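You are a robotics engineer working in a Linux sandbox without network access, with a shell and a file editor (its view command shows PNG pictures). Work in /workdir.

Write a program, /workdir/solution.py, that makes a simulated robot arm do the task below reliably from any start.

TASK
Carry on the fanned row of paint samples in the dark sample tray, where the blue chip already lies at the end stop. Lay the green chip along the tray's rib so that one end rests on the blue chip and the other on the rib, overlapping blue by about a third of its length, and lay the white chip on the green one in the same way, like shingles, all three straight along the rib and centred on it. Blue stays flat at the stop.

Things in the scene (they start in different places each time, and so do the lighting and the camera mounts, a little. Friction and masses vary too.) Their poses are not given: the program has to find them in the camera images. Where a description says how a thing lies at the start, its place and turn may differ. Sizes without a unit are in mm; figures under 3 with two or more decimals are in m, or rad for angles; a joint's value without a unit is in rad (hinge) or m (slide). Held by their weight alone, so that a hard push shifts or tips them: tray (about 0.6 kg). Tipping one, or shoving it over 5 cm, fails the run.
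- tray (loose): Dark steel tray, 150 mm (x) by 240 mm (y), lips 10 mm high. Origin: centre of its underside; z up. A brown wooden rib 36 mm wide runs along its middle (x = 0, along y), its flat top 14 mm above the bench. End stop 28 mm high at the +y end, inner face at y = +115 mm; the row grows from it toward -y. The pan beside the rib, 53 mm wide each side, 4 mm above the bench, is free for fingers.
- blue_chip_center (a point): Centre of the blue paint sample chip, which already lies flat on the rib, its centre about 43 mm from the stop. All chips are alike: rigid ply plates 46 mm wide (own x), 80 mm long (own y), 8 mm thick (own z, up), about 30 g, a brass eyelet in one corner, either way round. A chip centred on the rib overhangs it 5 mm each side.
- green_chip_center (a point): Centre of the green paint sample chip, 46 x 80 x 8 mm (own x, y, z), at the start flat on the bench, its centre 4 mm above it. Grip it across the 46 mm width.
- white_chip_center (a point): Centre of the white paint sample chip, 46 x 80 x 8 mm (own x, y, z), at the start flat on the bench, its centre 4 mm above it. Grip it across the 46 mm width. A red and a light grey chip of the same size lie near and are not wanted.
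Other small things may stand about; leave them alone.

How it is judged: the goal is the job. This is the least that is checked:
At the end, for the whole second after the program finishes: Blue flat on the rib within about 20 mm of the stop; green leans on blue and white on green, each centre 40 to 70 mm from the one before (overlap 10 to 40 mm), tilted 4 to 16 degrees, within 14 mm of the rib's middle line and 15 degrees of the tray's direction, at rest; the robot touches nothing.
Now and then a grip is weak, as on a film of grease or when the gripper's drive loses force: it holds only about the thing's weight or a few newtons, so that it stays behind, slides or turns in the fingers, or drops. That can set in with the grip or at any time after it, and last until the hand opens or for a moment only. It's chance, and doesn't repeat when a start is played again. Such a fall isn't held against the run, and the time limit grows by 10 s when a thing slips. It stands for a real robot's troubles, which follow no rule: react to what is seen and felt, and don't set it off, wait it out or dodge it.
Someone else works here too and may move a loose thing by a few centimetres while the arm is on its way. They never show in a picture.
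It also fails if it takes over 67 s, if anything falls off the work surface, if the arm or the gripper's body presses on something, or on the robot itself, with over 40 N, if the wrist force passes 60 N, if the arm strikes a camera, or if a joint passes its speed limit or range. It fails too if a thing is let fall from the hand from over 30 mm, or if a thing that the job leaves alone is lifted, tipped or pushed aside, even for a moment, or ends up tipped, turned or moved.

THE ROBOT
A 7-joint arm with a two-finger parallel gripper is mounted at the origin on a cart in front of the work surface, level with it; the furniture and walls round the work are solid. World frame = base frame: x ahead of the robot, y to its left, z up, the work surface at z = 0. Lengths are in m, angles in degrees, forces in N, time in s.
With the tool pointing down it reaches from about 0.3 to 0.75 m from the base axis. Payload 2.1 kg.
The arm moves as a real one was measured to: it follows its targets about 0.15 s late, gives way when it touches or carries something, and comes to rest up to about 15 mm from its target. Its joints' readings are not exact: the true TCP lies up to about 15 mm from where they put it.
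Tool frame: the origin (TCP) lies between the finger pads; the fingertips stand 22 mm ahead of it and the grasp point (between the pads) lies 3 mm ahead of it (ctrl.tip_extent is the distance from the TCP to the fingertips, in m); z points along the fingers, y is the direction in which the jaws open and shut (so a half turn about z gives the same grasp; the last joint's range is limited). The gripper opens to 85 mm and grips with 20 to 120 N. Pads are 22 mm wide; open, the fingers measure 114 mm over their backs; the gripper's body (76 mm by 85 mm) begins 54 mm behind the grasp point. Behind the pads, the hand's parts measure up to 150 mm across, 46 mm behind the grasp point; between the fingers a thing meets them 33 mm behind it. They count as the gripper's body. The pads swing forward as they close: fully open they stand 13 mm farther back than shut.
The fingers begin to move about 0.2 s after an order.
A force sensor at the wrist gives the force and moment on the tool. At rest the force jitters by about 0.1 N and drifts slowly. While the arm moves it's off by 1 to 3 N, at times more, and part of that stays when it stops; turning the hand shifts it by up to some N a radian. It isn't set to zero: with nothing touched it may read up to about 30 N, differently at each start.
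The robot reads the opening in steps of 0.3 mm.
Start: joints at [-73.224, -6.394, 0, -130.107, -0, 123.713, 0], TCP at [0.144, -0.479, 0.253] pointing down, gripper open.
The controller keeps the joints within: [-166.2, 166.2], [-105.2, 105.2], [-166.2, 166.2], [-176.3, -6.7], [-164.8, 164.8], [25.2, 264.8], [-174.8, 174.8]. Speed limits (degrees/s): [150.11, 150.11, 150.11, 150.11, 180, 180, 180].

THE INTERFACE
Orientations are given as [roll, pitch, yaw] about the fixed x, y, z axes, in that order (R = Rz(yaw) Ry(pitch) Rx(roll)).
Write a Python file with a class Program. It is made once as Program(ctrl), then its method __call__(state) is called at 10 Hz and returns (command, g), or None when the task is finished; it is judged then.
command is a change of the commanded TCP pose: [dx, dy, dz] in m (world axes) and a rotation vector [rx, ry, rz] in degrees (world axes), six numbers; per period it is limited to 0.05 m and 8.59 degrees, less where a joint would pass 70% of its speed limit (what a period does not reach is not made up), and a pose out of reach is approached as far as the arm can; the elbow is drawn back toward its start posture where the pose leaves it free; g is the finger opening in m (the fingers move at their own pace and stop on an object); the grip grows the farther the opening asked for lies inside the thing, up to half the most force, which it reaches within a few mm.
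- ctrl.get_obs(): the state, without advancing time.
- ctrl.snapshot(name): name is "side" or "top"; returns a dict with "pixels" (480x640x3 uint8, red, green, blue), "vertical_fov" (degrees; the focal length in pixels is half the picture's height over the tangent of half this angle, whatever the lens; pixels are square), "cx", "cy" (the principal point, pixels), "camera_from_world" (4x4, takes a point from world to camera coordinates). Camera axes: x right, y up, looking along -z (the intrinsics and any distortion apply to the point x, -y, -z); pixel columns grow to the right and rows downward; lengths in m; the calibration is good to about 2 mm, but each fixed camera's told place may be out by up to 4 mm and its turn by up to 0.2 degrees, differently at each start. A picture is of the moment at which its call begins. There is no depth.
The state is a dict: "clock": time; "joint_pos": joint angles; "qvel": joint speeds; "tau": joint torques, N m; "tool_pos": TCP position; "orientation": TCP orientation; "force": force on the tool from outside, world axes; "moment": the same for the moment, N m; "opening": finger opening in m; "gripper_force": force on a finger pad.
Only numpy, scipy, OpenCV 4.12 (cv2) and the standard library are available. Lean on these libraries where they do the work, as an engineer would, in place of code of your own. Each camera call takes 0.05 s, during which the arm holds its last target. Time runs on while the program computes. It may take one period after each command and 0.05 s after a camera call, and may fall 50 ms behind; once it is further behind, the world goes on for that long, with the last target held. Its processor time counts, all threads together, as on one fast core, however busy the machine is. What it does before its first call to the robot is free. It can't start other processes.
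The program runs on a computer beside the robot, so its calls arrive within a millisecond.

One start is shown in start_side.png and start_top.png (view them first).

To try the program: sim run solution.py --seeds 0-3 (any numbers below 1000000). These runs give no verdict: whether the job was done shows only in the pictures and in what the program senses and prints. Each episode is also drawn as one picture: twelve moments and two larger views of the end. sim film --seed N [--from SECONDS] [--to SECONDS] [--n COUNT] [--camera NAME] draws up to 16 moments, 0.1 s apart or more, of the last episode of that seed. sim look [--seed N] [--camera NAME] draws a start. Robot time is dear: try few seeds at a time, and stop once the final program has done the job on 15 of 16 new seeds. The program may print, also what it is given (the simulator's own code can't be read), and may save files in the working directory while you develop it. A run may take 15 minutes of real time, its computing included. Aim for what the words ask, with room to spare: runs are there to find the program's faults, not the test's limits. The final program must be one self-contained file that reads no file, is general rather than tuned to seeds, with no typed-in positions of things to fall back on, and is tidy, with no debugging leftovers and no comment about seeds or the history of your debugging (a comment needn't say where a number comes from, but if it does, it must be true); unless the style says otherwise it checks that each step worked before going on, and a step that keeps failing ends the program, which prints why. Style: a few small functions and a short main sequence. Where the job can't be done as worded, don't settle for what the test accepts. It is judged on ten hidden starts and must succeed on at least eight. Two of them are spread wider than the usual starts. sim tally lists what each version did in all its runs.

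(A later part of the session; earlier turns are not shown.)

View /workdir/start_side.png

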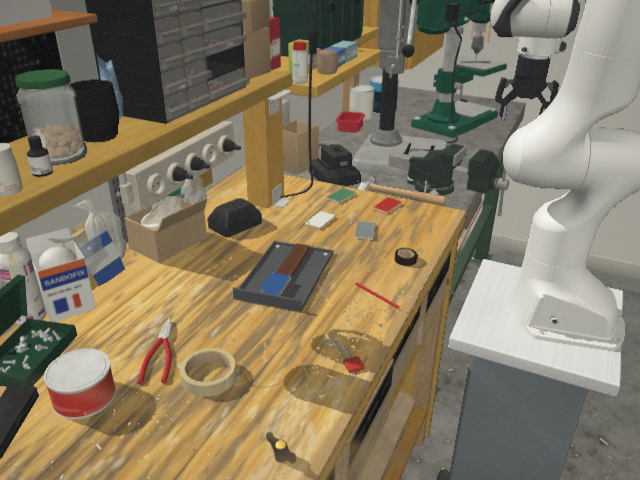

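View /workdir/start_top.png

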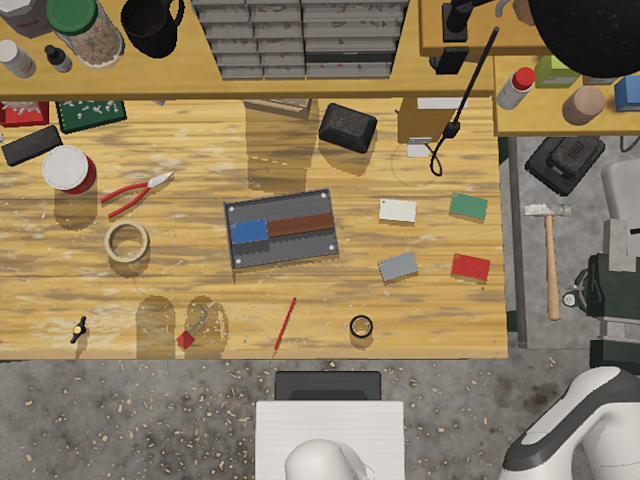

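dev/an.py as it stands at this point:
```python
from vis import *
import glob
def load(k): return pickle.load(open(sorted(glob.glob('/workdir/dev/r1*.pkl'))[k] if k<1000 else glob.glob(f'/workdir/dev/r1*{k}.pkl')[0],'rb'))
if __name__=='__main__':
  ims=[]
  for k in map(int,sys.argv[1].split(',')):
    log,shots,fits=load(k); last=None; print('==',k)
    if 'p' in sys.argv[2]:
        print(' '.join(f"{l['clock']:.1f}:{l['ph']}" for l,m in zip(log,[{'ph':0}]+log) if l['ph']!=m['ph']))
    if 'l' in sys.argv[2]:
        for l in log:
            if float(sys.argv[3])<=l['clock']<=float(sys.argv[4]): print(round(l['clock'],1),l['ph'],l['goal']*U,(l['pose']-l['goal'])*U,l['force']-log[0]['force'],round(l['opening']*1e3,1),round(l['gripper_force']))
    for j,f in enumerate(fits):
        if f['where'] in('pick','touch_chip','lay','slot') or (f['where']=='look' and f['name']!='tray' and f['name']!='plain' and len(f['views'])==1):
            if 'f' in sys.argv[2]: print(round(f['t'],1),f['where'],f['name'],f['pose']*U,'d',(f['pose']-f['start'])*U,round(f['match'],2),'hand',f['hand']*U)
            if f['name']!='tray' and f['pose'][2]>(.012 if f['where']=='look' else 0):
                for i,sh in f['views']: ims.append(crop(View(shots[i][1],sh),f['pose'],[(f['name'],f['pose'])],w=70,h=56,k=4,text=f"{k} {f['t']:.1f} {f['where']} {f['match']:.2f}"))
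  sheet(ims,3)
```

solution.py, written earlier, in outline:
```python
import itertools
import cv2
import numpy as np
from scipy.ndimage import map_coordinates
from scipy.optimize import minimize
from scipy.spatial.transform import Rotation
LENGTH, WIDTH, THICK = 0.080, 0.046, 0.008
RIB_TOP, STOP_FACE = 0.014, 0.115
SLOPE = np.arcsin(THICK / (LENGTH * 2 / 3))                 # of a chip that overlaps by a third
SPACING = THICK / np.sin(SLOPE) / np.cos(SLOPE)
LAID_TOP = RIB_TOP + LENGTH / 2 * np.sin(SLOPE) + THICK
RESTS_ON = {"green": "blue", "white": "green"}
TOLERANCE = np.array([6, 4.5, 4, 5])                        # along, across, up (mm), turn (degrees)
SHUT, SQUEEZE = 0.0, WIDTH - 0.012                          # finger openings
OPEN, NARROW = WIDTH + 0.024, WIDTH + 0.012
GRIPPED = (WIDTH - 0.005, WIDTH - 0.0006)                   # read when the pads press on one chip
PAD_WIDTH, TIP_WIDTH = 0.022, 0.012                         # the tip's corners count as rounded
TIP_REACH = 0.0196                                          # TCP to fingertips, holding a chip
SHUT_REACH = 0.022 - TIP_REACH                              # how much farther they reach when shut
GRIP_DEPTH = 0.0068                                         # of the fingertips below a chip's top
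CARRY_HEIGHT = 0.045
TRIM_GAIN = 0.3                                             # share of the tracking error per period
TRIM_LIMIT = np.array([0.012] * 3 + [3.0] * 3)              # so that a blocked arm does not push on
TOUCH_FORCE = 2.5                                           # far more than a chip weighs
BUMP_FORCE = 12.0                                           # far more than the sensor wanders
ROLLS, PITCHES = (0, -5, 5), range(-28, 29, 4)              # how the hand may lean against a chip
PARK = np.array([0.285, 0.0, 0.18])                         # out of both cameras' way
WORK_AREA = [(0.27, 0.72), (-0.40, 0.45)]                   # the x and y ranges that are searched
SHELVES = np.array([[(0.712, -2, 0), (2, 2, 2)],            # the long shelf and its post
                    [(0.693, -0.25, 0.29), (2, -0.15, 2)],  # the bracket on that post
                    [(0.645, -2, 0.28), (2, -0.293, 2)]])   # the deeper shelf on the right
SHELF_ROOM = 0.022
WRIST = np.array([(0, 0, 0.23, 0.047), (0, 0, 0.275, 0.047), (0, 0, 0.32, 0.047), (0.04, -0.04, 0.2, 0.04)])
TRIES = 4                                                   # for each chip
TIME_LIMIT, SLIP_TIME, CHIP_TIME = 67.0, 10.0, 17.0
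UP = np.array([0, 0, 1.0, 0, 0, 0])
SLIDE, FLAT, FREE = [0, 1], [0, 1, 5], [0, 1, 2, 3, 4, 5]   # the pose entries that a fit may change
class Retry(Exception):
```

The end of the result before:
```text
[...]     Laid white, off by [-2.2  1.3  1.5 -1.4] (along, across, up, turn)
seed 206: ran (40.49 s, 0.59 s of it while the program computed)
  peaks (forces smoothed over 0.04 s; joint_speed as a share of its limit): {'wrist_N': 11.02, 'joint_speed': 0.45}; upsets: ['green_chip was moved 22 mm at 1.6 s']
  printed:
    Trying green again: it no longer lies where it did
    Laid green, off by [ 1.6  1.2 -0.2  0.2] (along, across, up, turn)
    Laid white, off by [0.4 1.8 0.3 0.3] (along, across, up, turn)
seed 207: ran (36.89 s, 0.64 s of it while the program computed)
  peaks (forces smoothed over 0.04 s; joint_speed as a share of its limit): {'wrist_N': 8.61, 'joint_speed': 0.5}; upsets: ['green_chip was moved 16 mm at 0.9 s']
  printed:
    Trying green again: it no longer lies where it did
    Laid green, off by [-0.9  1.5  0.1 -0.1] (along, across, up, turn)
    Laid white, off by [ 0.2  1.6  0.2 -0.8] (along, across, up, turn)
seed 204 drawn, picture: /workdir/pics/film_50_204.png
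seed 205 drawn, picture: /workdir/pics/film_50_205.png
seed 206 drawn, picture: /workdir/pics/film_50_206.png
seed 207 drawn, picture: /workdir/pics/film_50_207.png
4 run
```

```bash
cd /workdir && sim run solution.py --seeds 208-211
```

```text
seed 208: ran (30.82 s, 0.53 s of it while the program computed)
  peaks (forces smoothed over 0.04 s; joint_speed as a share of its limit): {'wrist_N': 9.96, 'joint_speed': 0.51}
  printed:
    Laid green, off by [-2.7 -0.1  0.4  1.2] (along, across, up, turn)
    Laid white, off by [-3.9  1.   0.7 -0.6] (along, across, up, turn)
seed 209: ran (31.02 s, 0.53 s of it while the program computed)
  peaks (forces smoothed over 0.04 s; joint_speed as a share of its limit): {'wrist_N': 9.01, 'joint_speed': 0.49}
  printed:
    Laid green, off by [-5.5  1.2  0.8 -1.4] (along, across, up, turn)
    Laid white, off by [-1.8 -2.9  0.  -1.7] (along, across, up, turn)
seed 210: ran (43.52 s, 0.67 s of it while the program computed)
  peaks (forces smoothed over 0.04 s; joint_speed as a share of its limit): {'wrist_N': 9.16, 'joint_speed': 0.47}; upsets: ['green_chip was moved 23 mm at 1.7 s']
  printed:
    Trying green again: it no longer lies where it did
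    Laid green, off by [-0.8  0.4  0.1 -1.6] (along, across, up, turn)
    Laid white, off by [ 0.2 -1.4 -0.5 -1.8] (along, across, up, turn)
seed 211: ran (40.69 s, 0.64 s of it while the program computed)
  peaks (forces smoothed over 0.04 s; joint_speed as a share of its limit): {'wrist_N': 12.34, 'joint_speed': 0.44}; upsets: ['green_chip was moved 22 mm at 1.8 s']
  printed:
    Trying green again: it no longer lies where it did
    Laid green, off by [-1.3  1.5  0.2 -1.6] (along, across, up, turn)
    Laid white, off by [ 0.6 -0.9 -0.6 -1.5] (along, across, up, turn)
seed 208 drawn, picture: /workdir/pics/film_54_208.png
seed 209 drawn, picture: /workdir/pics/film_54_209.png
seed 210 drawn, picture: /workdir/pics/film_54_210.png
seed 211 drawn, picture: /workdir/pics/film_54_211.png
4 run
```

```bash
cd /workdir && sim run solution.py --seeds 212-215
```

```text
seed 212: ran (39.04 s, 0.74 s of it while the program computed)
  peaks (forces smoothed over 0.04 s; joint_speed as a share of its limit): {'wrist_N': 13.0, 'joint_speed': 0.49}
  printed:
    Trying green again: the fingers did not shut firmly on its width
    Trying green again: the fingers did not shut firmly on its width
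    Trying green again: the fingers did not shut firmly on its width
    Trying green again: the fingers did not shut firmly on its width
    Stopped: green is not in place, and the tries or the time have run out
seed 213: ran (37.61 s, 0.51 s of it while the program computed)
  peaks (forces smoothed over 0.04 s; joint_speed as a share of its limit): {'wrist_N': 9.84, 'joint_speed': 0.48}
  printed:
    Laid green, off by [-2.8 -0.8  0.4 -0.5] (along, across, up, turn)
    Laid white, off by [-1.8  1.4  0.2 -3. ] (along, across, up, turn)
seed 214: ran (39.5 s, 0.6 s of it while the program computed)
  peaks (forces smoothed over 0.04 s; joint_speed as a share of its limit): {'wrist_N': 8.73, 'joint_speed': 0.51}; upsets: ['green_chip was moved 24 mm at 1.7 s']
  printed:
    Trying green again: it no longer lies where it did
    Laid green, off by [ 3.5  0.4 -0.5 -0. ] (along, across, up, turn)
    Laid white, off by [ 0.2  0.4  0.3 -1.7] (along, across, up, turn)
seed 215: ran (48.63 s, 0.68 s of it while the program computed)
  peaks (forces smoothed over 0.04 s; joint_speed as a share of its limit): {'wrist_N': 9.56, 'joint_speed': 0.48}; upsets: ['green_chip was moved 25 mm at 1.3 s']
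  printed:
    Trying green again: it no longer lies where it did
    Laid green, off by [ 1.2  1.9 -0.2  0.4] (along, across, up, turn)
    Laid white, off by [-0.3  1.9 -0.2 -1.5] (along, across, up, turn)
seed 212 drawn, picture: /workdir/pics/film_58_212.png
seed 213 drawn, picture: /workdir/pics/film_58_213.png
seed 214 drawn, picture: /workdir/pics/film_58_214.png
seed 215 drawn, picture: /workdir/pics/film_58_215.png
4 run
```

View /workdir/pics/film_58_212.png

```bash
cd /workdir && sim run dev/rec.py --seeds 212 && cd dev && python an.py -1 pfl 2.5 8 | cut -c1-200
```

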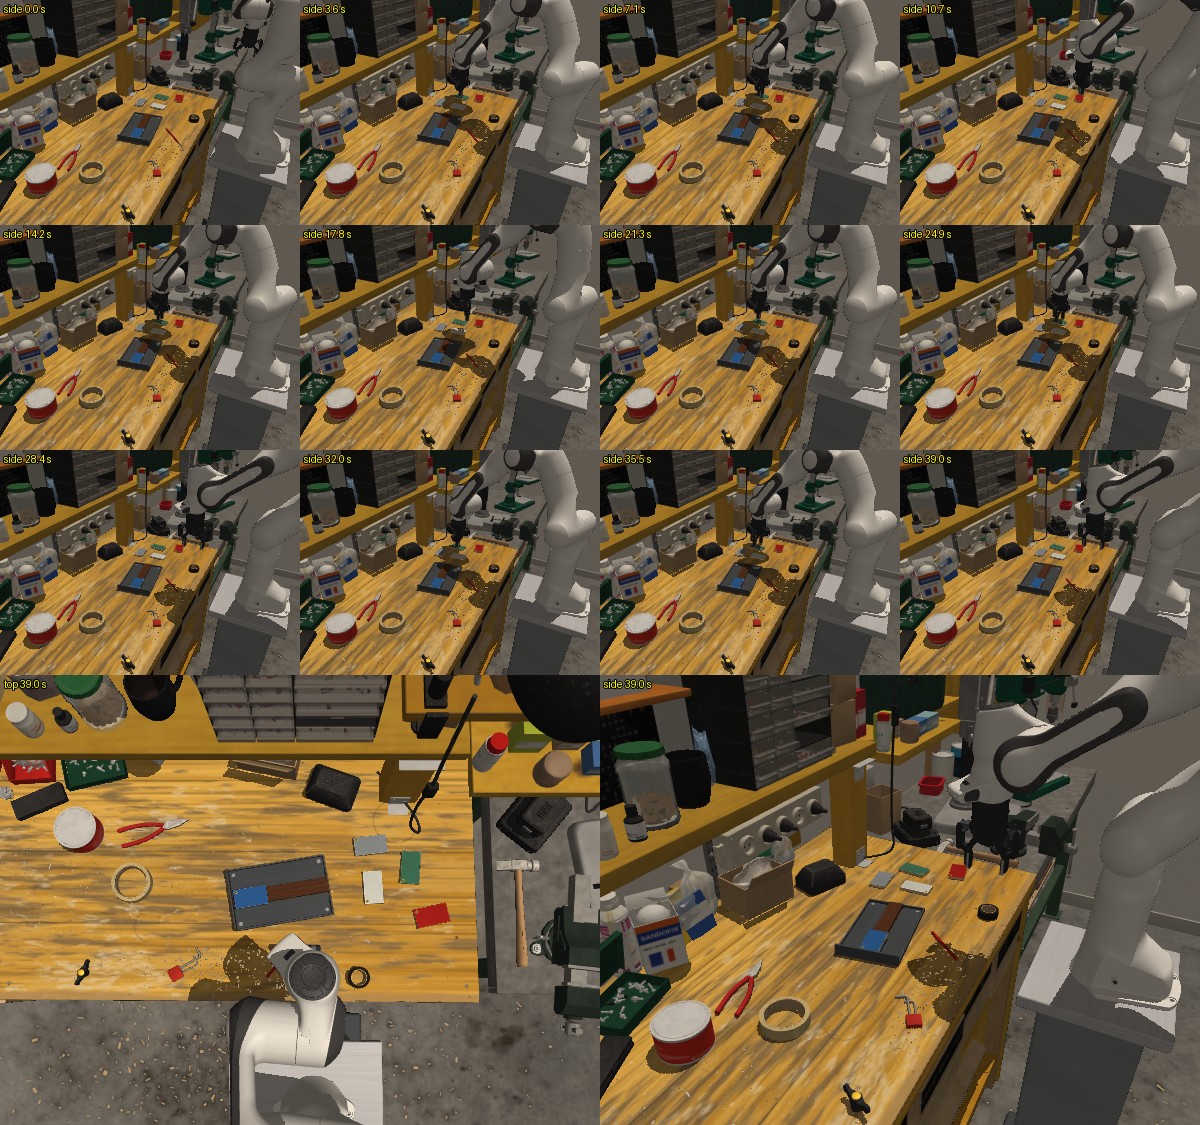

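```text
seed 212: ran (39.31 s, 0.71 s of it while the program computed)
  peaks (forces smoothed over 0.04 s; joint_speed as a share of its limit): {'wrist_N': 13.2, 'joint_speed': 0.49}
  printed:
    Trying green again: the fingers did not shut firmly on its width
      look t 9.6 [array([-345.3,   11.2,   32.2,   79. ]), array([155.8,  24.6, -43.9,  84.1])]
    Trying green again: the fingers did not shut firmly on its width
      look t 18.7 [array([-342.1,    6.3,   31.7,   77.1]), array([152.6,  25.4, -43.4,  83.9])]
    Trying green again: the fingers did not shut firmly on its width
      look t 28.1 [array([-338.2,   -0.5,   31.1,   76.1]), array([148.7,  24.9, -42.8,  84. ])]
    Trying green again: the fingers did not shut firmly on its width
      look t 37.7 [array([-333.7,   -7.8,   30.4,   75. ]), array([144.1,  24.8, -42.1,  84.1])]
    Stopped: green is not in place, and the tries or the time have run out
    r1799219526197937000.pkl offset [0. 0. 0.]
seed 212 drawn, picture: /workdir/pics/film_59_212.png
1 run
== -1
0.0:pick/touch_chip/travel/move 2.2:pick/touch_chip/wait 2.4:pick/touch_chip/descend 3.9:pick/touch_chip/descend/wait 4.0:pick/move 4.9:pick/descend 5.9:pick/descend/wait 6.0:pick/descend 6.3:pick/wai
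2.5 pick/touch_chip/descend [ 542.8 -247.    36.     0.     0.    -1.5] [-2.2  2.3  3.2  0.6 -0.2 -1.1] [-0.6 -0.2  0.2] 0.0 0
2.6 pick/touch_chip/descend [ 542.8 -247.    34.     0.     0.    -1.5] [-2.6  0.9  5.   0.4 -0.1 -0.8] [-0.6 -0.1 -0.2] 0.0 0
2.7 pick/touch_chip/descend [ 542.8 -247.    32.     0.     0.    -1.5] [-3.   0.4  6.3  0.1  0.  -0.4] [-1.2  0.5  0.1] 0.0 0
2.8 pick/touch_chip/descend [ 542.8 -247.    30.     0.     0.    -1.5] [-3.1  0.4  7.1 -0.1  0.2 -0.1] [-1.   0.1  0.2] 0.0 0
2.9 pick/touch_chip/descend [ 542.8 -247.    28.     0.     0.    -1.5] [-3.   0.3  7.1 -0.2  0.4  0.1] [-0.7  0.3  0.3] 0.0 0
3.0 pick/touch_chip/descend [ 542.8 -247.    26.     0.     0.    -1.5] [-2.7 -0.   6.5 -0.3  0.6  0.3] [-1.2  0.1  0.1] 0.0 0
3.1 pick/touch_chip/descend [ 542.8 -247.    24.     0.     0.    -1.5] [-2.1 -0.7  5.6 -0.4  0.6  0.4] [-1.   0.3  0.4] 0.0 0
3.2 pick/touch_chip/descend [ 542.8 -247.    22.     0.     0.    -1.5] [-1.3 -1.2  4.6 -0.4  0.5  0.5] [-1.  -0.1 -0.4] 0.0 0
3.3 pick/touch_chip/descend [ 542.8 -247.    20.     0.     0.    -1.5] [-0.5 -1.3  3.9 -0.3  0.4  0.4] [-0.7 -0.2 -0.2] 0.0 0
3.4 pick/touch_chip/descend [ 542.8 -247.    18.     0.     0.    -1.5] [ 0.1 -1.1  3.7 -0.2  0.2  0.3] [-0.9  0.   0.2] 0.0 0
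3.5 pick/touch_chip/descend [ 542.8 -247.    16.     0.     0.    -1.5] [ 0.5 -0.7  4.  -0.1  0.1  0.2] [-1.  -0.2  0.1] 0.0 0
3.6 pick/touch_chip/descend [ 542.8 -247.    14.     0.     0.    -1.5] [ 0.8 -0.4  4.4  0.   0.   0.1] [-0.8  0.2 -0. ] 0.0 0
3.7 pick/touch_chip/descend [ 542.8 -247.    12.     0.     0.    -1.5] [ 0.9 -0.1  4.9  0.1 -0.   0. ] [-0.4  0.5 -0.2] 0.0 0
3.8 pick/touch_chip/descend [ 542.8 -247.    10.     0.     0.    -1.5] [ 0.8  0.   5.2  0.1 -0.  -0. ] [-0.6  0.   0.3] 0.0 0
3.9 pick/touch_chip/descend/wait [ 542.8 -247.    13.7    0.     0.    -1.5] [ 0.8 -0.   0.   0.1 -0.1 -0.1] [-1.9  0.5  5.5] -0.0 2
4.0 pick/move [ 542.8 -247.    15.7    0.     0.    -1.5] [ 1.1 -0.1 -2.   0.1 -0.1 -0.1] [-3.   1.   7.3] -0.0 4
4.2 pick/move [ 542.8 -247.    19.7    0.     0.    -1.5] [ 1.5 -0.3 -5.8  0.1 -0.1 -0.1] [-1.9  0.5  3. ] -0.0 1
4.3 pick/move [ 542.8 -247.    21.7    0.     0.    -1.5] [ 1.7 -0.3 -7.7  0.1 -0.1 -0.1] [-1.4  0.3  0.9] -0.0 0
4.4 pick/move [ 543.4 -249.4   21.7    0.     0.    -1.5] [ 1.9  1.9 -7.3  0.1 -0.2 -0.1] [-0.5  0.2  0.1] 0.0 0
4.5 pick/move [ 545.  -255.8   21.7    0.     0.    -1.5] [ 2.   7.7 -6.2  0.1 -0.4 -0.1] [-1.1  0.6 -0.2] 0.0 0
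4.6 pick/move [ 546.9 -263.6   21.7    0.     0.    -1.5] [ 1.2 14.1 -5.2  0.  -0.5 -0.1] [-1.   0.6 -0.4] 0.0 0
4.7 pick/move [ 548.4 -269.9   21.7    0.     0.    -1.5] [ 0.2 16.4 -3.9 -0.1 -0.7 -0.1] [-0.7  0.7 -0.6] 13.2 0
4.8 pick/move [ 549.  -272.3   21.7    0.     0.    -1.5] [ 0.3 11.3 -1.5 -0.4 -1.  -0.1] [-0.4  0.5 -0.1] 28.1 0
4.9 pick/descend [ 549.  -272.3   19.7    0.     0.    -1.5] [ 1.6  3.3  2.8 -0.7 -1.3 -0.1] [-0.8 -0.7  0. ] 43.4 0
5.0 pick/descend [ 549.  -272.3   17.7    0.     0.    -1.5] [ 3.2 -1.6  5.2 -0.8 -1.5 -0.1] [-1.4 -0.4  0.2] 58.0 0
5.1 pick/descend [ 549.  -272.3   15.7    0.     0.    -1.5] [ 4.  -2.3  5.3 -0.7 -1.5 -0.1] [-1.  -0.4  0.2] 69.8 0
5.2 pick/descend [ 549.  -272.3   13.7    0.     0.    -1.5] [ 3.7 -1.5  4.  -0.5 -1.3 -0.1] [-0.4 -0.3 -0.1] 69.8 0
5.3 pick/descend [ 549.  -272.3   11.7    0.     0.    -1.5] [ 2.9 -0.4  2.8 -0.2 -1.  -0. ] [-1.   0.4  0. ] 69.8 0
5.4 pick/descend [ 549.  -272.3    9.7    0.     0.    -1.5] [ 2.1  0.3  2.6 -0.  -0.6  0. ] [-0.8  0.   0.1] 69.8 0
5.5 pick/descend [ 549.  -272.3    7.7    0.     0.    -1.5] [ 1.4  0.4  3.2  0.1 -0.3  0. ] [-1.2  0.1  0.2] 69.8 0
5.6 pick/descend [ 549.  -272.3    5.7    0.     0.    -1.5] [ 0.7  0.4  4.1  0.1 -0.   0. ] [-0.9  0.   0. ] 69.8 0
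5.7 pick/descend [ 549.  -272.3    4.5    0.     0.    -1.5] [0.2 0.3 4.1 0.1 0.1 0. ] [-0.9 -0.2 -0.1] 69.8 0
5.8 pick/descend [ 549.  -272.3    4.5    0.     0.    -1.5] [-0.5  0.4  2.5  0.2  0.3  0. ] [-0.9 -0.   0.1] 69.8 0
5.9 pick/descend/wait [ 549.  -272.3    5.4    0.     0.    -1.5] [-1.2  0.6  0.   0.2  0.4  0. ] [-0.8  0.3  2.6] 69.8 2
6.0 pick/descend [ 549.  -272.3    4.5    0.     0.    -1.5] [-0.7  0.3  1.1  0.2  0.4  0. ] [-0.7  0.1  0.3] 69.8 0
6.1 pick/descend [ 549.  -272.3    4.5    0.     0.    -1.5] [-0.7  0.3  1.   0.1  0.4  0. ] [-1.   0.3  0.6] 69.8 0
6.2 pick/descend [ 549.  -272.3    4.5    0.     0.    -1.5] [-0.7  0.3  1.   0.1  0.4  0. ] [-0.9  0.3  1.3] 69.8 1
6.3 pick/wait [ 549.  -272.3    4.5    0.     0.    -1.5] [-0.7  0.3  1.   0.2  0.4  0. ] [-1.1  0.4  1.7] 69.8 1
6.4 pick/wait [ 549.  -272.3    4.5    0.     0.    -1.5] [-0.7  0.3  0.9  0.2  0.4  0. ] [-1.1  0.3  2.1] 69.8 1
6.5 pick/wait [ 549.  -272.3    4.5    0.     0.    -1.5] [-0.7  0.3  0.9  0.2  0.4  0. ] [-1.2  0.3  2.1] 69.8 1
6.6 pick/wait [ 549.  -272.3    4.5    0.     0.    -1.5] [ 2.6  1.   4.   0.2 -0.  -0. ] [-2.4  3.3 13.2] 57.0 7
6.7 pick/wait [ 549.  -272.3    4.5    0.     0.    -1.5] [ 5.5  1.8  6.8  0.2 -0.3 -0. ] [-3.5  1.9 14.8] 42.0 13
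6.8 pick/wait [ 549.  -272.3    4.5    0.     0.    -1.5] [ 5.8 -0.6  8.1  0.  -0.4 -0.1] [-0.7  2.1  9.1] 34.2 10
6.9 park/wait [ 549.  -272.3    4.5    0.     0.    -1.5] [ 5.8 -0.6  8.1  0.1 -0.4 -0.1] [-0.8  1.2  9. ] 34.2 10
7.0 park/wait [ 549.  -272.3    4.5    0.     0.    -1.5] [ 5.8 -0.6  8.1  0.1 -0.4 -0.1] [-0.7  1.2  9.4] 34.2 11
7.1 park/wait [ 549.  -272.3    4.5    0.     0.    -1.5] [ 5.8 -0.6  8.1  0.1 -0.4 -0.1] [-0.8  1.3 10. ] 34.2 11
7.2 park/wait [ 549.  -272.3    4.5    0.     0.    -1.5] [ 4.2 -1.6  6.4  0.  -0.2 -0.1] [-0.7 -0.6  2.3] 47.5 1
7.3 park/move [ 549.  -272.3    7.8    0.     0.    -1.5] [ 2.2 -2.2  0.   0.1  0.  -0.1] [-0.7 -0.1  0.4] 62.0 0
7.4 park/move [ 549.  -272.3   16.6    0.     0.    -1.5] [  1.2  -1.8 -11.1   0.1   0.2  -0.1] [-0.9 -0.1  1.6] 69.8 0
7.5 park/move [ 549.  -272.3   27.4    0.     0.    -1.5] [  1.6  -1.6 -21.8   0.1   0.2  -0. ] [-1.1 -0.1  0.3] 69.8 0
7.6 park/move [ 549.  -272.3   36.1    0.     0.    -1.5] [  3.   -1.4 -29.2   0.    0.1   0. ] [-1.3 -0.  -0.6] 69.8 0
7.7 park/move [ 549.  -272.3   39.5    0.     0.    -1.5] [  5.7  -2.5 -26.4  -0.1  -0.2   0. ] [-1.4  0.6 -1.1] 69.8 0
7.8 park/travel/move [ 546.7 -270.    40.7    0.     0.    -0.8] [  9.4  -5.9 -16.9  -0.2  -0.3  -0.8] [-1.9  0.7 -0.1] 69.8 0
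7.9 park/travel/move [ 540.1 -263.1   44.2    0.     0.     1.6] [ 16.2 -13.1 -10.3  -0.2  -0.3  -3.1] [-0.8 -0.   0.5] 69.8 0
8.0 park/travel/move [ 529.2 -251.9   50.     0.     0.     5.3] [ 26.5 -23.6 -11.2  -0.2  -0.1  -6.5] [-0.2 -0.5  0.8] 69.8 0
4.0 touch_chip green [ 543.1 -247.5    8.     0.     0.    -2.6] d [ 0.3 -0.5  0.   0.   0.  -1. ] 0.33 hand [ 543.9 -247.1   13.7    0.1   -0.1   -1.6]
4.0 pick fingers [ 537.9 -222.1   10.4    0.1   -0.1   -1.6] d [-6. 25.  0.  0.  0.  0.] 0 hand [ 543.9 -247.1   13.7    0.1   -0.1   -1.6]
9.6 look white [ 515.2 -141.5    8.     0.     0.     3.6] d [-0.1 -0.   0.   0.   0.  -0.3] 0.81 hand [291.   -3.3 179.1   0.9   2.3  88.5]
9.6 look green [ 546.1 -244.4    8.     0.     0.    -1.5] d [-0.  -0.1  0.   0.   0.  -0. ] 0.91 hand [291.   -3.3 179.1   0.9   2.3  88.5]
13.4 touch_chip green [ 546.1 -245.1    8.     0.     0.    -2.9] d [ 0.  -0.7  0.   0.   0.  -1.4] 0.32 hand [ 546.9 -244.4   14.    -0.    -0.1   -1.9]
13.4 pick fingers [ 540.9 -220.4   10.4   -0.    -0.1   -1.9] d [-6. 24.  0.  0.  0.  0.] 0 hand [ 546.9 -244.4   14.    -0.    -0.1   -1.9]
18.7 look white [ 515.3 -141.5    8.     0.     0.     3.6] d [-0.   0.   0.   0.   0.  -0.3] 0.82 hand [292.2  -0.8 178.6   1.8   1.9  88.5]
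18.7 look green [ 551.6 -240.2    8.     0.     0.    -3.1] d [ 0.   0.1  0.   0.   0.  -0.3] 0.86 hand [292.2  -0.8 178.6   1.8   1.9  88.5]
22.6 touch_chip green [ 552.5 -241.4    8.     0.     0.    -3.1] d [ 0.9 -1.2  0.   0.   0.   0.1] 0.32 hand [ 552.1 -240.8   14.1   -0.2   -0.1   -3.1]
22.6 pick fingers [ 547.1 -217.8   10.4   -0.2   -0.1   -3.1] d [-5. 23.  0.  0.  0.  0.] 0 hand [ 552.1 -240.8   14.1   -0.2   -0.1   -3.1]
28.1 look white [ 515.4 -141.5    8.     0.     0.     3.6] d [ 0.1  0.   0.   0.   0.  -0.1] 0.81 hand [292.   -1.7 178.3   1.6   1.9  88.4]
28.1 look green [ 557.1 -235.3    8.     0.     0.    -4.3] d [-0.4  0.1  0.   0.   0.  -0.4] 0.86 hand [292.   -1.7 178.3   1.6   1.9  88.4]
32.1 touch_chip green [ 558.3 -236.6    8.     0.     0.    -6.1] d [ 1.2 -1.3  0.   0.   0.  -1.8] 0.29 hand [ 558.2 -235.9   14.1   -0.1   -0.    -4.4]
32.1 pick fingers [ 552.2 -212.9   10.4   -0.1   -0.    -4.4] d [-6. 23.  0.  0.  0.  0.] 0 hand [ 558.2 -235.9   14.1   -0.1   -0.    -4.4]
37.7 look white [ 515.3 -141.5    8.     0.     0.     3.8] d [ 0.   0.   0.   0.   0.  -0.1] 0.81 hand [292.2  -1.5 178.1   1.6   1.9  88.4]
37.7 look green [ 563.4 -229.6    8.     0.     0.   174.6] d [-0.1 -0.   0.   0.   0.  -0.3] 0.87 hand [292.2  -1.5 178.1   1.6   1.9  88.4]
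```

View /workdir/dev/m.png

```bash
cd /workdir/dev; for f in t7.py t8.py t9.py; do echo "## $f"; cat $f; done; python -c "
import pickle; d=pickle.load(open('fing.pkl','rb')); print(type(d),len(d),type(d[0]),len(d[0]))"
```

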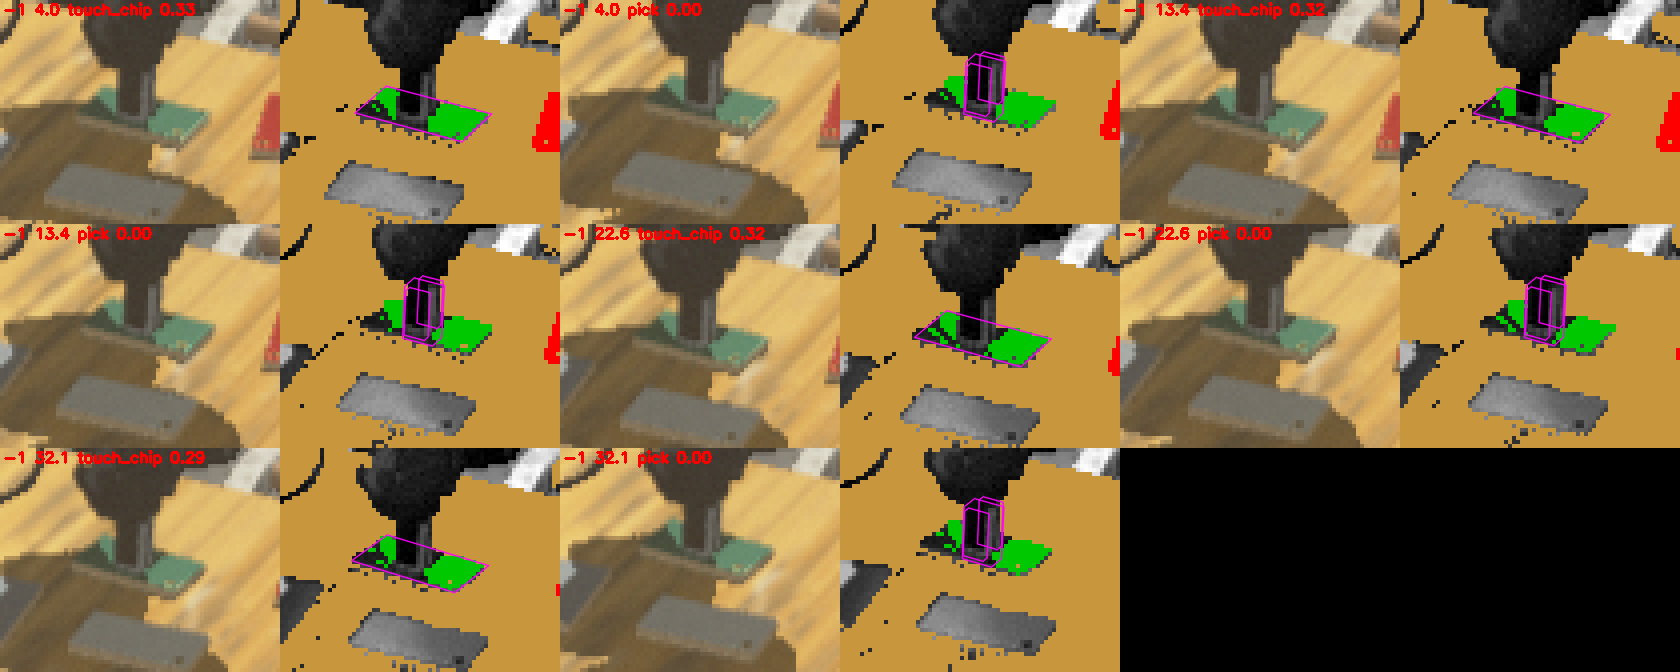

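```text
## t7.py
from an import *
import prev, solution as S
rows=[]
D=pickle.load(open('fing.pkl','rb'))
cal=[r for f in sorted(glob.glob('cal1*.pkl')) for r in pickle.load(open(f,'rb'))]; del cal[4]
for (n,v,p),r in zip(D,[r for r in cal for _ in range(3)]):
    rows.append(('cal',n,v,p,fit([v],n,r['chip'],FLAT)[0],None))
files=sorted(glob.glob('r1*.pkl')); lays=[]
for k in range(5,len(files)):
    log,shots,fits=load(k)
    for j,f in enumerate(fits):
        if f['name']=='fingers':
            i,sh=f['views'][0]; v=View(shots[i][1],sh); c=fits[j-1]; p=f['start'].copy()
            if k<13: p[2]-=.005*abs(np.sin(np.radians(p[4]-c['pose'][4]*np.sign(np.cos(np.radians(p[5]-c['pose'][5]))))))
            g=fits[j+1] if j+1<len(fits) and fits[j+1]['where']=='__call__' else None
            if g: # jaw-axis truth
                y=rotation(g['pose']).as_matrix()[:2,1]; gt=(y,(f['hand'][:2]-(g['hand'][:2]-g['pose'][:2]))@y)
                rows.append((k,c['name'],v,p,c['pose'],gt))
            else: rows.append((k,c['name'],v,p,c['pose'],False))
        if f['where']=='lay':
            nx=[g for g in fits[j+1:] if g['where'] in('lay','look') and g['name']==f['name'] and len(g['views'])==1]
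            if nx and nx[0]['where']=='look' and abs(f['pose'][2]-LAID_TOP)<1e-4: lays.append((k,f['name'],to_local(f['pose'],nx[0]['pose'])*1e3,round(f['pose'][5]),round(f['match'],2),round(wrap(nx[0]['pose'][5]-f['pose'][5],180),1)))
E=[]
for k,n,v,p,c,gt in rows:
    a=prev.fingertip_shift(v,p); b=fingertip_shift(v,p,c); b2=fingertip_shift(v,p+[.01,.012,0,0,0,0],c)+[.01,.012]
    if gt is None: print(k,n,a*1e3,b*1e3,b2*1e3)
    elif gt: e=[((p[:2]+q)@gt[0]-gt[1])*1e3*np.sign(gt[0]@[-.3,1]) for q in(a,b)]; E.append(e); print(k,n,'z',round(c[2]*1e3),'jaw',gt[0],a*1e3,b*1e3,b2*1e3,'err old/new',np.array(e))
    else: print(k,n,'nogrip',a*1e3,b*1e3)
E=np.array(E); print(E.mean(0),E.std(0),abs(E).max(0))
for l in lays: print(*l)
## t8.py
from an import *
E=[]
for k in range(5,16):
    log,shots,fits=load(k)
    for f in fits:
        if f['where']=='lay':
            i,sh=f['views'][0]; q=fit([View(shots[i][1],sh)],f['name'],f['pose'],FLAT)[0]; E.append(q[5]-f['pose'][5])
print(np.round(E,1),np.mean(E),np.std(E))
## t9.py
from an import *
for k in (10224055976,13757827155):
    log,_,_=load(k); v=np.array([abs(l['qvel'])/[150,150,150,150,180,180,180] for l in log]); i,j=np.unravel_index(v.argmax(),v.shape)
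    print(j+1,v.max(),log[i]['clock'],log[i]['ph']); 
    for l in log[i-5:i+4]: print(round(l['clock'],2),l['ph'],l['goal']*U,l['qvel'])
Traceback (most recent call last):
  File "<string>", line 2, in <module>
    import pickle; d=pickle.load(open('fing.pkl','rb')); print(type(d),len(d),type(d[0]),len(d[0]))
                     ~~~~~~~~~~~^^^^^^^^^^^^^^^^^^^^^^^
ModuleNotFoundError: No module named 'solution'
```

```bash
cd /workdir/dev; cat > t_m.py <<'E'
from an import *
files=sorted(glob.glob('r1*.pkl')); rows=[]
for k in range(5,len(files)):
    log,shots,fits=load(k)
    for j,f in enumerate(fits):
        if f['name']=='fingers':
            i,sh=f['views'][0]; c=fits[j-1]; p=f['start'].copy()
            if k<13: p[2]-=.005*abs(np.sin(np.radians(p[4]-c['pose'][4]*np.sign(np.cos(np.radians(p[5]-c['pose'][5]))))))
            g=fits[j+1] if j+1<len(fits) and fits[j+1]['where']=='__call__' else None; gt=None
            if g: y=rotation(g['pose']).as_matrix()[:2,1]; gt=(y,(f['hand'][:2]-(g['hand'][:2]-g['pose'][:2]))@y)
            if files[k].endswith('1048.pkl') and c['name']=='white': continue
            rows.append(dict(k=k,name=c['name'],shot=shots[i][1],sh=sh,hand=p,chip=c['pose'],gt=gt,old=f['pose']-f['start']))
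pickle.dump(rows,open('touches.pkl','wb')); print(len(rows))
ims=[];seen=set()
for r in rows:
    if r['name']!='green' or r['k'] in seen: continue
    seen.add(r['k'])
    v=View(r['shot'],r['sh']); u=v.project(r['chip'][:3]).astype(int); px=v.pixels[u[1]-28:u[1]+16,u[0]-26:u[0]+26]
    R,G,B=cv2.split(px.astype(np.float32)); g=(G-.65*R-.35*B)/(px.max(2)+20.)
    im=np.hstack([px[...,::-1],cv2.applyColorMap(np.uint8(np.clip((g+.05)/.25,0,1)*255),cv2.COLORMAP_JET)])
    ims.append(cv2.resize(im,None,fx=4,fy=4,interpolation=cv2.INTER_NEAREST))
    if r['k']==len(files)-1:
        np.set_printoptions(linewidth=250)
        for y in range(22,36): print(' '.join('%3d'%x for x in np.round(g[y,8:44]*100)))
        for y,x in((20,22),(28,14),(32,22),(30,32),(28,38),(24,27),(40,10),(10,45)): print(y,x,px[y,x])
sheet(ims,4)
E
python t_m.py
```

View /workdir/dev/m.png

```text
59
 -1  -1  -2  -2  -2  -2   1   0   4   6   5   2   0  -2  -2   0  -3  -2   0   1   0   1   1   2   2   2   2   2   0  -1   0   0   1   1   1   2
 -1  -1  -2  -1  -1  -1   1   4  14  19  16  12   6  -1  -2  -1  -4  -2   0   1   0   0   2   2   2   1   1   0   0   0   1   1   1   1   1   2
 -2  -2  -2  -2   0   0   1  14  20  21  22  21  10  -3  -3  -2  -2  -2   0  -1   0   1   1   1   0   0   0   0   1   1   1   1   1   2   1   2
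 -2  -1  -1  -1   0   1   5  15  21  21  22  21   6  -3  -4  -3  -1  -1  -2   0  -2   1   0   0  -1  -1  -1   0   1   1   1   1   1   2   1   2
 -1  -1   0  -1  -1   4   9  10  15  21  21  21   7   1  -2  -4  -3   0  -1   0  -2   4   6   3   8   8   5   3   1   1   1   1   2   2   2   2
 -1  -2  -1   4   7   7  11   9   8  14  20  21   6   1  -1   0  -3  -3  -1   0  -1   4   9  18  21  21  17  12   8   6   5   2   2   2   2   2
 -2  -1   3  10   9   9   8  10   9   8  16  21   6  -1  -1  -1  -4  -1   0   0   0   5  19  21  21  22  21  22  22  20  16  12   8   2   4   2
  0   0   2   5   7   8  10   9   9  10  11  16   5   1  -2   2  -4   1   1   0   2   8  21  22  22  22  22  21  22  20  21  22  21  19  14   2
 -1  -1  -1   0  -1   1   3   5   9   8  10  11   9   5   2   1   0  -1   0   2  18  19  22  21  22  23  23  21  21  22  21  22  21  16   8  -1
 -1  -1  -1   1  -1  -1   0  -1   0   0   3   5   7   8   7   5   3   6   4   7  21  22  22  22  22  23  22  21  22  21  22  22  17   8   8   0
 -1  -1  -2   1   1   0  -2   0  -1  -1  -1   0   1   0   1   8   6   9   8  10  21  22  21  20  22  21  21  21  22  21  22  17   9   0   1  -2
 -1  -2  -2  -2   0  -1  -2   1  -1  -1   0   1  -1  -3  -1  -2   0  -1   2   6  12  23  22  21  22  20  13  10  17  21  17   8   0  -2  -2  -2
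 -1   0  -2  -1  -1  -2  -2  -1  -1  -2  -1   0  -2   0  -2   0  -1  -1   1   0   2   9  10  16  16  22  14   9  15  16   8  -1  -1  -3  -2  -2
 -2  -2  -1  -2  -1   0  -1  -1  -2  -1  -1   0  -2   0  -1  -1  -1   0  -1   1  -1  -2   0   2   5  11   9  10  10   7   0   0  -2  -2  -1  -2
20 22 [66 57 47]
28 14 [74 77 60]
32 22 [104  96  76]
30 32 [101 139 109]
28 38 [128 149 111]
24 27 [110 105 100]
40 10 [101  83  56]
10 45 [220 216 200]
```

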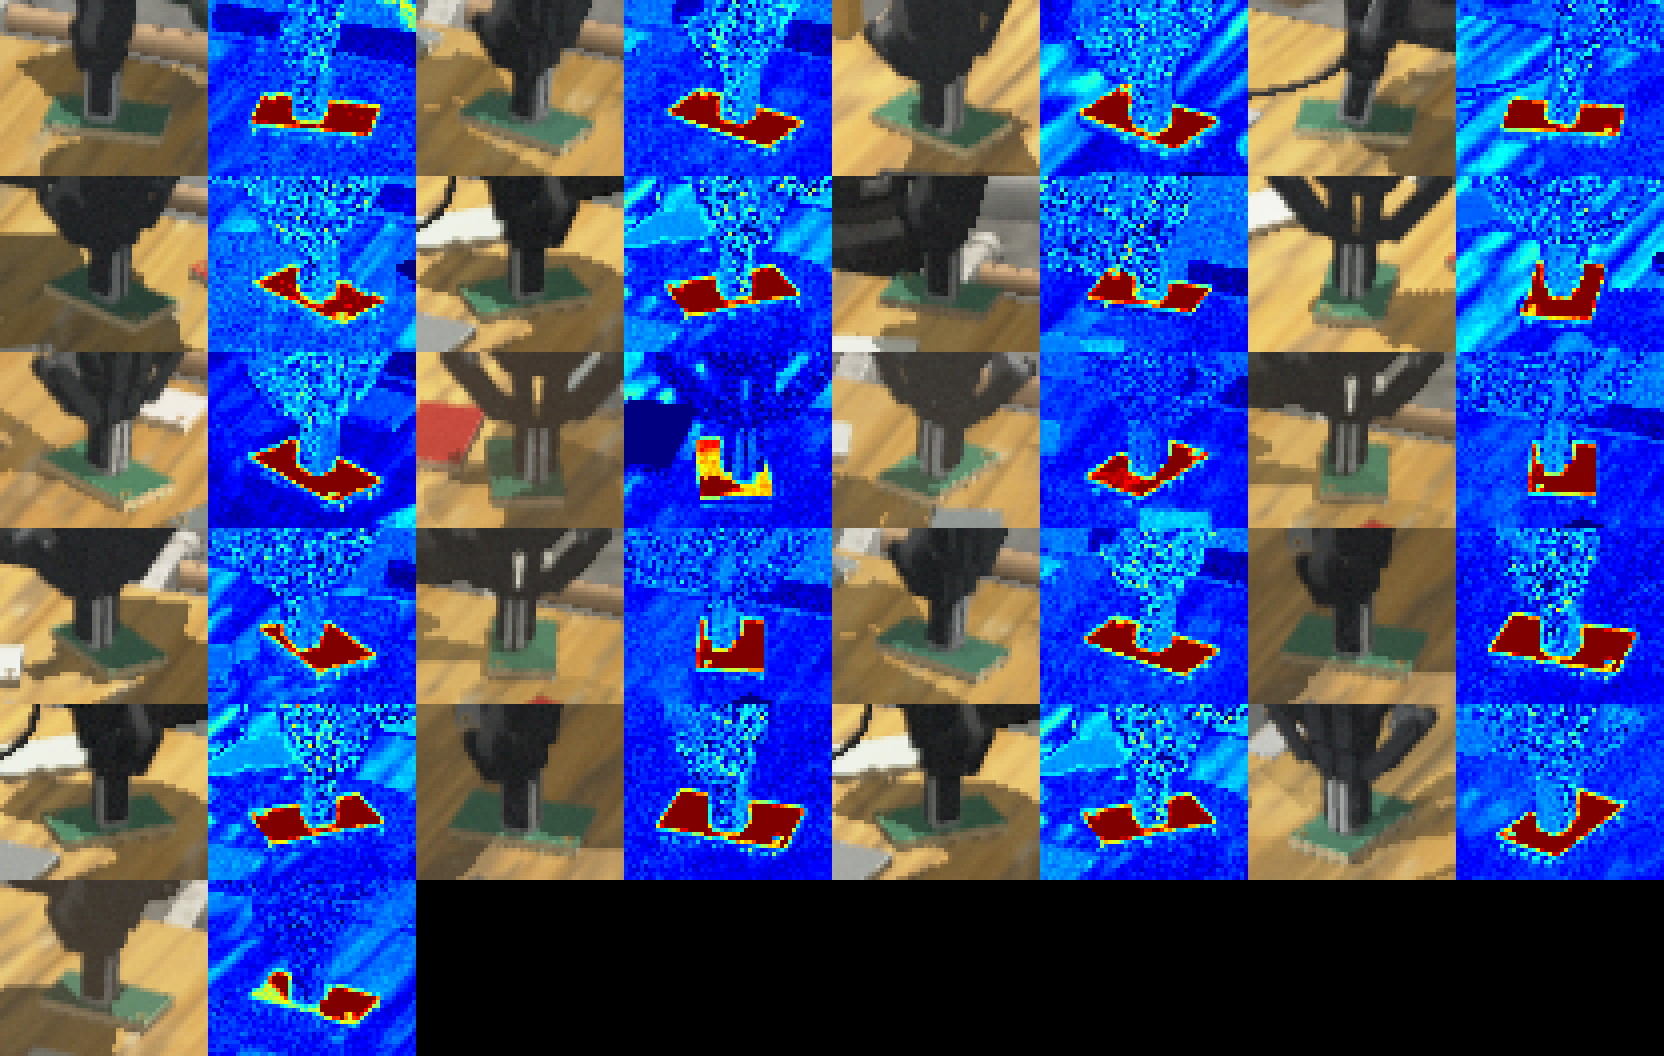

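```bash
cd /workdir/dev; cat > t_n.py <<'E'
from an import *
R=pickle.load(open('touches.pkl','rb'))
ks=sorted({r['k'] for r in R if r['name']=='green'})
a=[r for r in R if r['k']==ks[-1]][0]; b=[r for r in R if r['k']==ks[9]][0]
log,shots,fits=load(-1)
ims=[a['shot']['pixels'],b['shot']['pixels'],shots[0][1]['pixels'],load(ks[9])[1][0][1]['pixels']]
sheet([i[...,::-1] for i in ims],2)
for f in sorted(glob.glob('st*.pkl')):
    d=pickle.load(open(f,'rb'))
    print(f,[np.percentile(cv2.blur(d[c]['pixels'],(3,3)).reshape(-1,3),[.2,50,99],axis=0).round().astype(int).tolist() for c in('side','top')])
print([np.percentile(cv2.blur(i,(3,3)).reshape(-1,3),[.2,50,99],axis=0).round().astype(int).tolist() for i in ims])
E
python t_n.py
```

View /workdir/dev/m.png

```text
st0.pkl [[[20, 20, 20], [133, 129, 102], [232, 232, 228]], [[18, 18, 18], [147, 133, 103], [228, 225, 222]]]
st1.pkl [[[20, 20, 20], [140, 131, 104], [237, 224, 212]], [[15, 15, 15], [149, 134, 102], [222, 206, 197]]]
st10.pkl [[[26, 25, 24], [151, 139, 104], [232, 224, 216]], [[19, 18, 18], [148, 136, 104], [223, 214, 209]]]
st11.pkl [[[26, 27, 25], [149, 139, 103], [241, 241, 238]], [[14, 14, 15], [150, 136, 104], [220, 209, 207]]]
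st2.pkl [[[18, 18, 18], [120, 118, 99], [231, 219, 215]], [[17, 16, 17], [145, 133, 106], [224, 222, 223]]]
st3.pkl [[[18, 19, 19], [150, 142, 111], [243, 243, 241]], [[13, 12, 12], [147, 135, 104], [223, 216, 213]]]
st4.pkl [[[22, 21, 20], [122, 117, 98], [227, 227, 223]], [[9, 9, 10], [139, 123, 102], [206, 204, 207]]]
st5.pkl [[[17, 17, 17], [121, 116, 103], [242, 241, 236]], [[9, 9, 9], [140, 124, 105], [209, 206, 210]]]
st6.pkl [[[16, 16, 16], [128, 122, 101], [229, 222, 223]], [[11, 11, 11], [135, 119, 99], [200, 197, 200]]]
st7.pkl [[[17, 17, 17], [121, 120, 109], [243, 239, 238]], [[9, 9, 10], [134, 123, 100], [209, 204, 206]]]
st8.pkl [[[31, 32, 28], [141, 134, 107], [240, 238, 228]], [[10, 10, 10], [141, 126, 103], [208, 207, 212]]]
st9.pkl [[[32, 30, 27], [133, 130, 110], [242, 238, 234]], [[11, 11, 11], [147, 129, 106], [216, 214, 215]]]
[[[20, 20, 19], [125, 122, 101], [236, 224, 217]], [[32, 30, 26], [137, 131, 106], [238, 237, 230]], [[14, 13, 14], [135, 123, 97], [210, 196, 193]], [[9, 9, 9], [137, 123, 100], [205, 205, 207]]]
```

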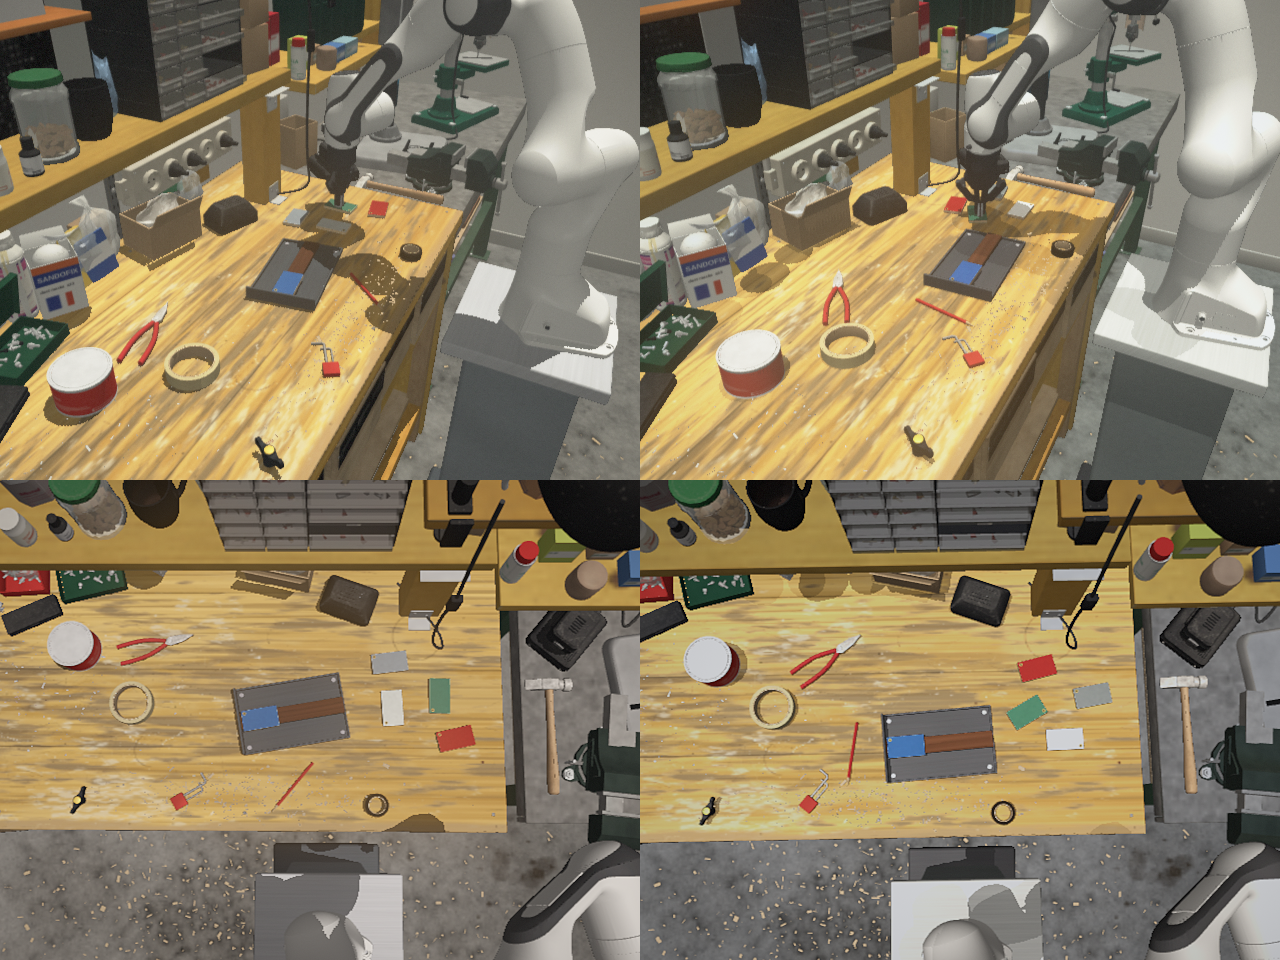

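```bash
cd /workdir/dev; cat > t_o.py <<'E'
from an import *
import solution as S
np.set_printoptions(precision=3)
R=pickle.load(open('touches.pkl','rb'))
def lin(p): return (p/np.float32(255))**np.float32(2.2)
def blur(l,s): return cv2.resize(cv2.GaussianBlur(cv2.resize(l,None,fx=1/8,fy=1/8,interpolation=cv2.INTER_AREA),None,s/8),l.shape[1::-1])
seen=set()
for r in R:
    if r['k'] in seen: continue
    seen.add(r['k']); L=lin(cv2.blur(r['shot']['pixels'],(3,3))); v=View(r['shot'],r['sh'])
    u=v.project(to_world(r['hand'],[0,0,.06])).astype(int); c=L[u[1]-20:u[1]+20,u[0]-20:u[0]+20].reshape(-1,3); F=np.percentile(c,10,axis=0)
    print(r['k'],'finger',F,[ (s,np.percentile((L/blur(L,s))[::2,::2,0],[.1,1]).round(3).tolist(), (F/blur(L,s)[u[1],u[0]])[0].round(3).item()) for s in(15,30,60,120)])
E
python t_o.py
```

```text
5 finger [0.014 0.016 0.018] [(15, [0.026, 0.048], 0.08399999886751175), (30, [0.02, 0.038], 0.057999998331069946), (60, [0.017, 0.031], 0.04800000041723251), (120, [0.015, 0.028], 0.04500000178813934)]
6 finger [0.011 0.013 0.013] [(15, [0.028, 0.057], 0.06400000303983688), (30, [0.023, 0.041], 0.052000001072883606), (60, [0.021, 0.032], 0.04399999976158142), (120, [0.018, 0.028], 0.03799999877810478)]
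7 finger [0.017 0.018 0.019] [(15, [0.025, 0.048], 0.07000000029802322), (30, [0.02, 0.038], 0.050999999046325684), (60, [0.018, 0.032], 0.04500000178813934), (120, [0.015, 0.027], 0.04500000178813934)]
8 finger [0.014 0.015 0.015] [(15, [0.019, 0.04], 0.0689999982714653), (30, [0.015, 0.029], 0.05299999937415123), (60, [0.013, 0.023], 0.04600000008940697), (120, [0.011, 0.018], 0.04500000178813934)]
9 finger [0.011 0.013 0.013] [(15, [0.025, 0.048], 0.07100000232458115), (30, [0.021, 0.036], 0.04899999871850014), (60, [0.019, 0.031], 0.03999999910593033), (120, [0.016, 0.026], 0.03799999877810478)]
10 finger [0.008 0.008 0.009] [(15, [0.014, 0.033], 0.03500000014901161), (30, [0.012, 0.024], 0.026000000536441803), (60, [0.01, 0.02], 0.024000000208616257), (120, [0.009, 0.016], 0.026000000536441803)]
11 finger [0.01 0.01 0.01] [(15, [0.017, 0.038], 0.07999999821186066), (30, [0.014, 0.029], 0.04500000178813934), (60, [0.013, 0.022], 0.03700000047683716), (120, [0.011, 0.018], 0.03400000184774399)]
12 finger [0.015 0.017 0.018] [(15, [0.017, 0.039], 0.05900000035762787), (30, [0.014, 0.028], 0.04100000113248825), (60, [0.012, 0.024], 0.03799999877810478), (120, [0.011, 0.02], 0.04100000113248825)]
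13 finger [0.017 0.018 0.018] [(15, [0.027, 0.05], 0.07900000363588333), (30, [0.021, 0.041], 0.06199999898672104), (60, [0.02, 0.034], 0.0560000017285347), (120, [0.017, 0.03], 0.050999999046325684)]
14 finger [0.048 0.036 0.024] [(15, [0.118, 0.173], 0.23899999260902405), (30, [0.104, 0.137], 0.15600000321865082), (60, [0.069, 0.101], 0.13699999451637268), (120, [0.051, 0.072], 0.13699999451637268)]
15 finger [0.04  0.036 0.03 ] [(15, [0.106, 0.142], 0.20100000500679016), (30, [0.087, 0.117], 0.1459999978542328), (60, [0.072, 0.094], 0.12800000607967377), (120, [0.06, 0.075], 0.12399999797344208)]
16 finger [0.025 0.024 0.02 ] [(15, [0.075, 0.106], 0.15600000321865082), (30, [0.057, 0.084], 0.1080000028014183), (60, [0.043, 0.061], 0.09600000083446503), (120, [0.034, 0.047], 0.08900000154972076)]
17 finger [0.014 0.015 0.016] [(15, [0.023, 0.048], 0.08100000023841858), (30, [0.02, 0.037], 0.050999999046325684), (60, [0.017, 0.03], 0.0430000014603138), (120, [0.014, 0.025], 0.0430000014603138)]
18 finger [0.025 0.024 0.021] [(15, [0.076, 0.106], 0.15600000321865082), (30, [0.057, 0.084], 0.1080000028014183), (60, [0.044, 0.06], 0.09600000083446503), (120, [0.035, 0.048], 0.08900000154972076)]
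19 finger [0.011 0.013 0.013] [(15, [0.028, 0.057], 0.06400000303983688), (30, [0.023, 0.041], 0.052000001072883606), (60, [0.021, 0.032], 0.04399999976158142), (120, [0.018, 0.028], 0.03799999877810478)]
20 finger [0.01  0.01  0.011] [(15, [0.024, 0.044], 0.07100000232458115), (30, [0.019, 0.034], 0.03999999910593033), (60, [0.018, 0.027], 0.03099999949336052), (120, [0.015, 0.023], 0.029999999329447746)]
21 finger [0.008 0.009 0.009] [(15, [0.014, 0.033], 0.03500000014901161), (30, [0.012, 0.025], 0.027000000700354576), (60, [0.01, 0.021], 0.024000000208616257), (120, [0.009, 0.017], 0.026000000536441803)]
22 finger [0.01  0.01  0.011] [(15, [0.024, 0.044], 0.07100000232458115), (30, [0.019, 0.034], 0.03999999910593033), (60, [0.018, 0.027], 0.03099999949336052), (120, [0.014, 0.023], 0.029999999329447746)]
23 finger [0.008 0.009 0.009] [(15, [0.014, 0.033], 0.03500000014901161), (30, [0.012, 0.024], 0.027000000700354576), (60, [0.01, 0.02], 0.024000000208616257), (120, [0.009, 0.016], 0.026000000536441803)]
24 finger [0.011 0.012 0.013] [(15, [0.021, 0.041], 0.06700000166893005), (30, [0.016, 0.031], 0.04500000178813934), (60, [0.015, 0.025], 0.039000000804662704), (120, [0.013, 0.02], 0.03700000047683716)]
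25 finger [0.046 0.037 0.027] [(15, [0.028, 0.069], 0.18199999630451202), (30, [0.021, 0.047], 0.15399999916553497), (60, [0.019, 0.034], 0.15199999511241913), (120, [0.016, 0.028], 0.15600000321865082)]
```

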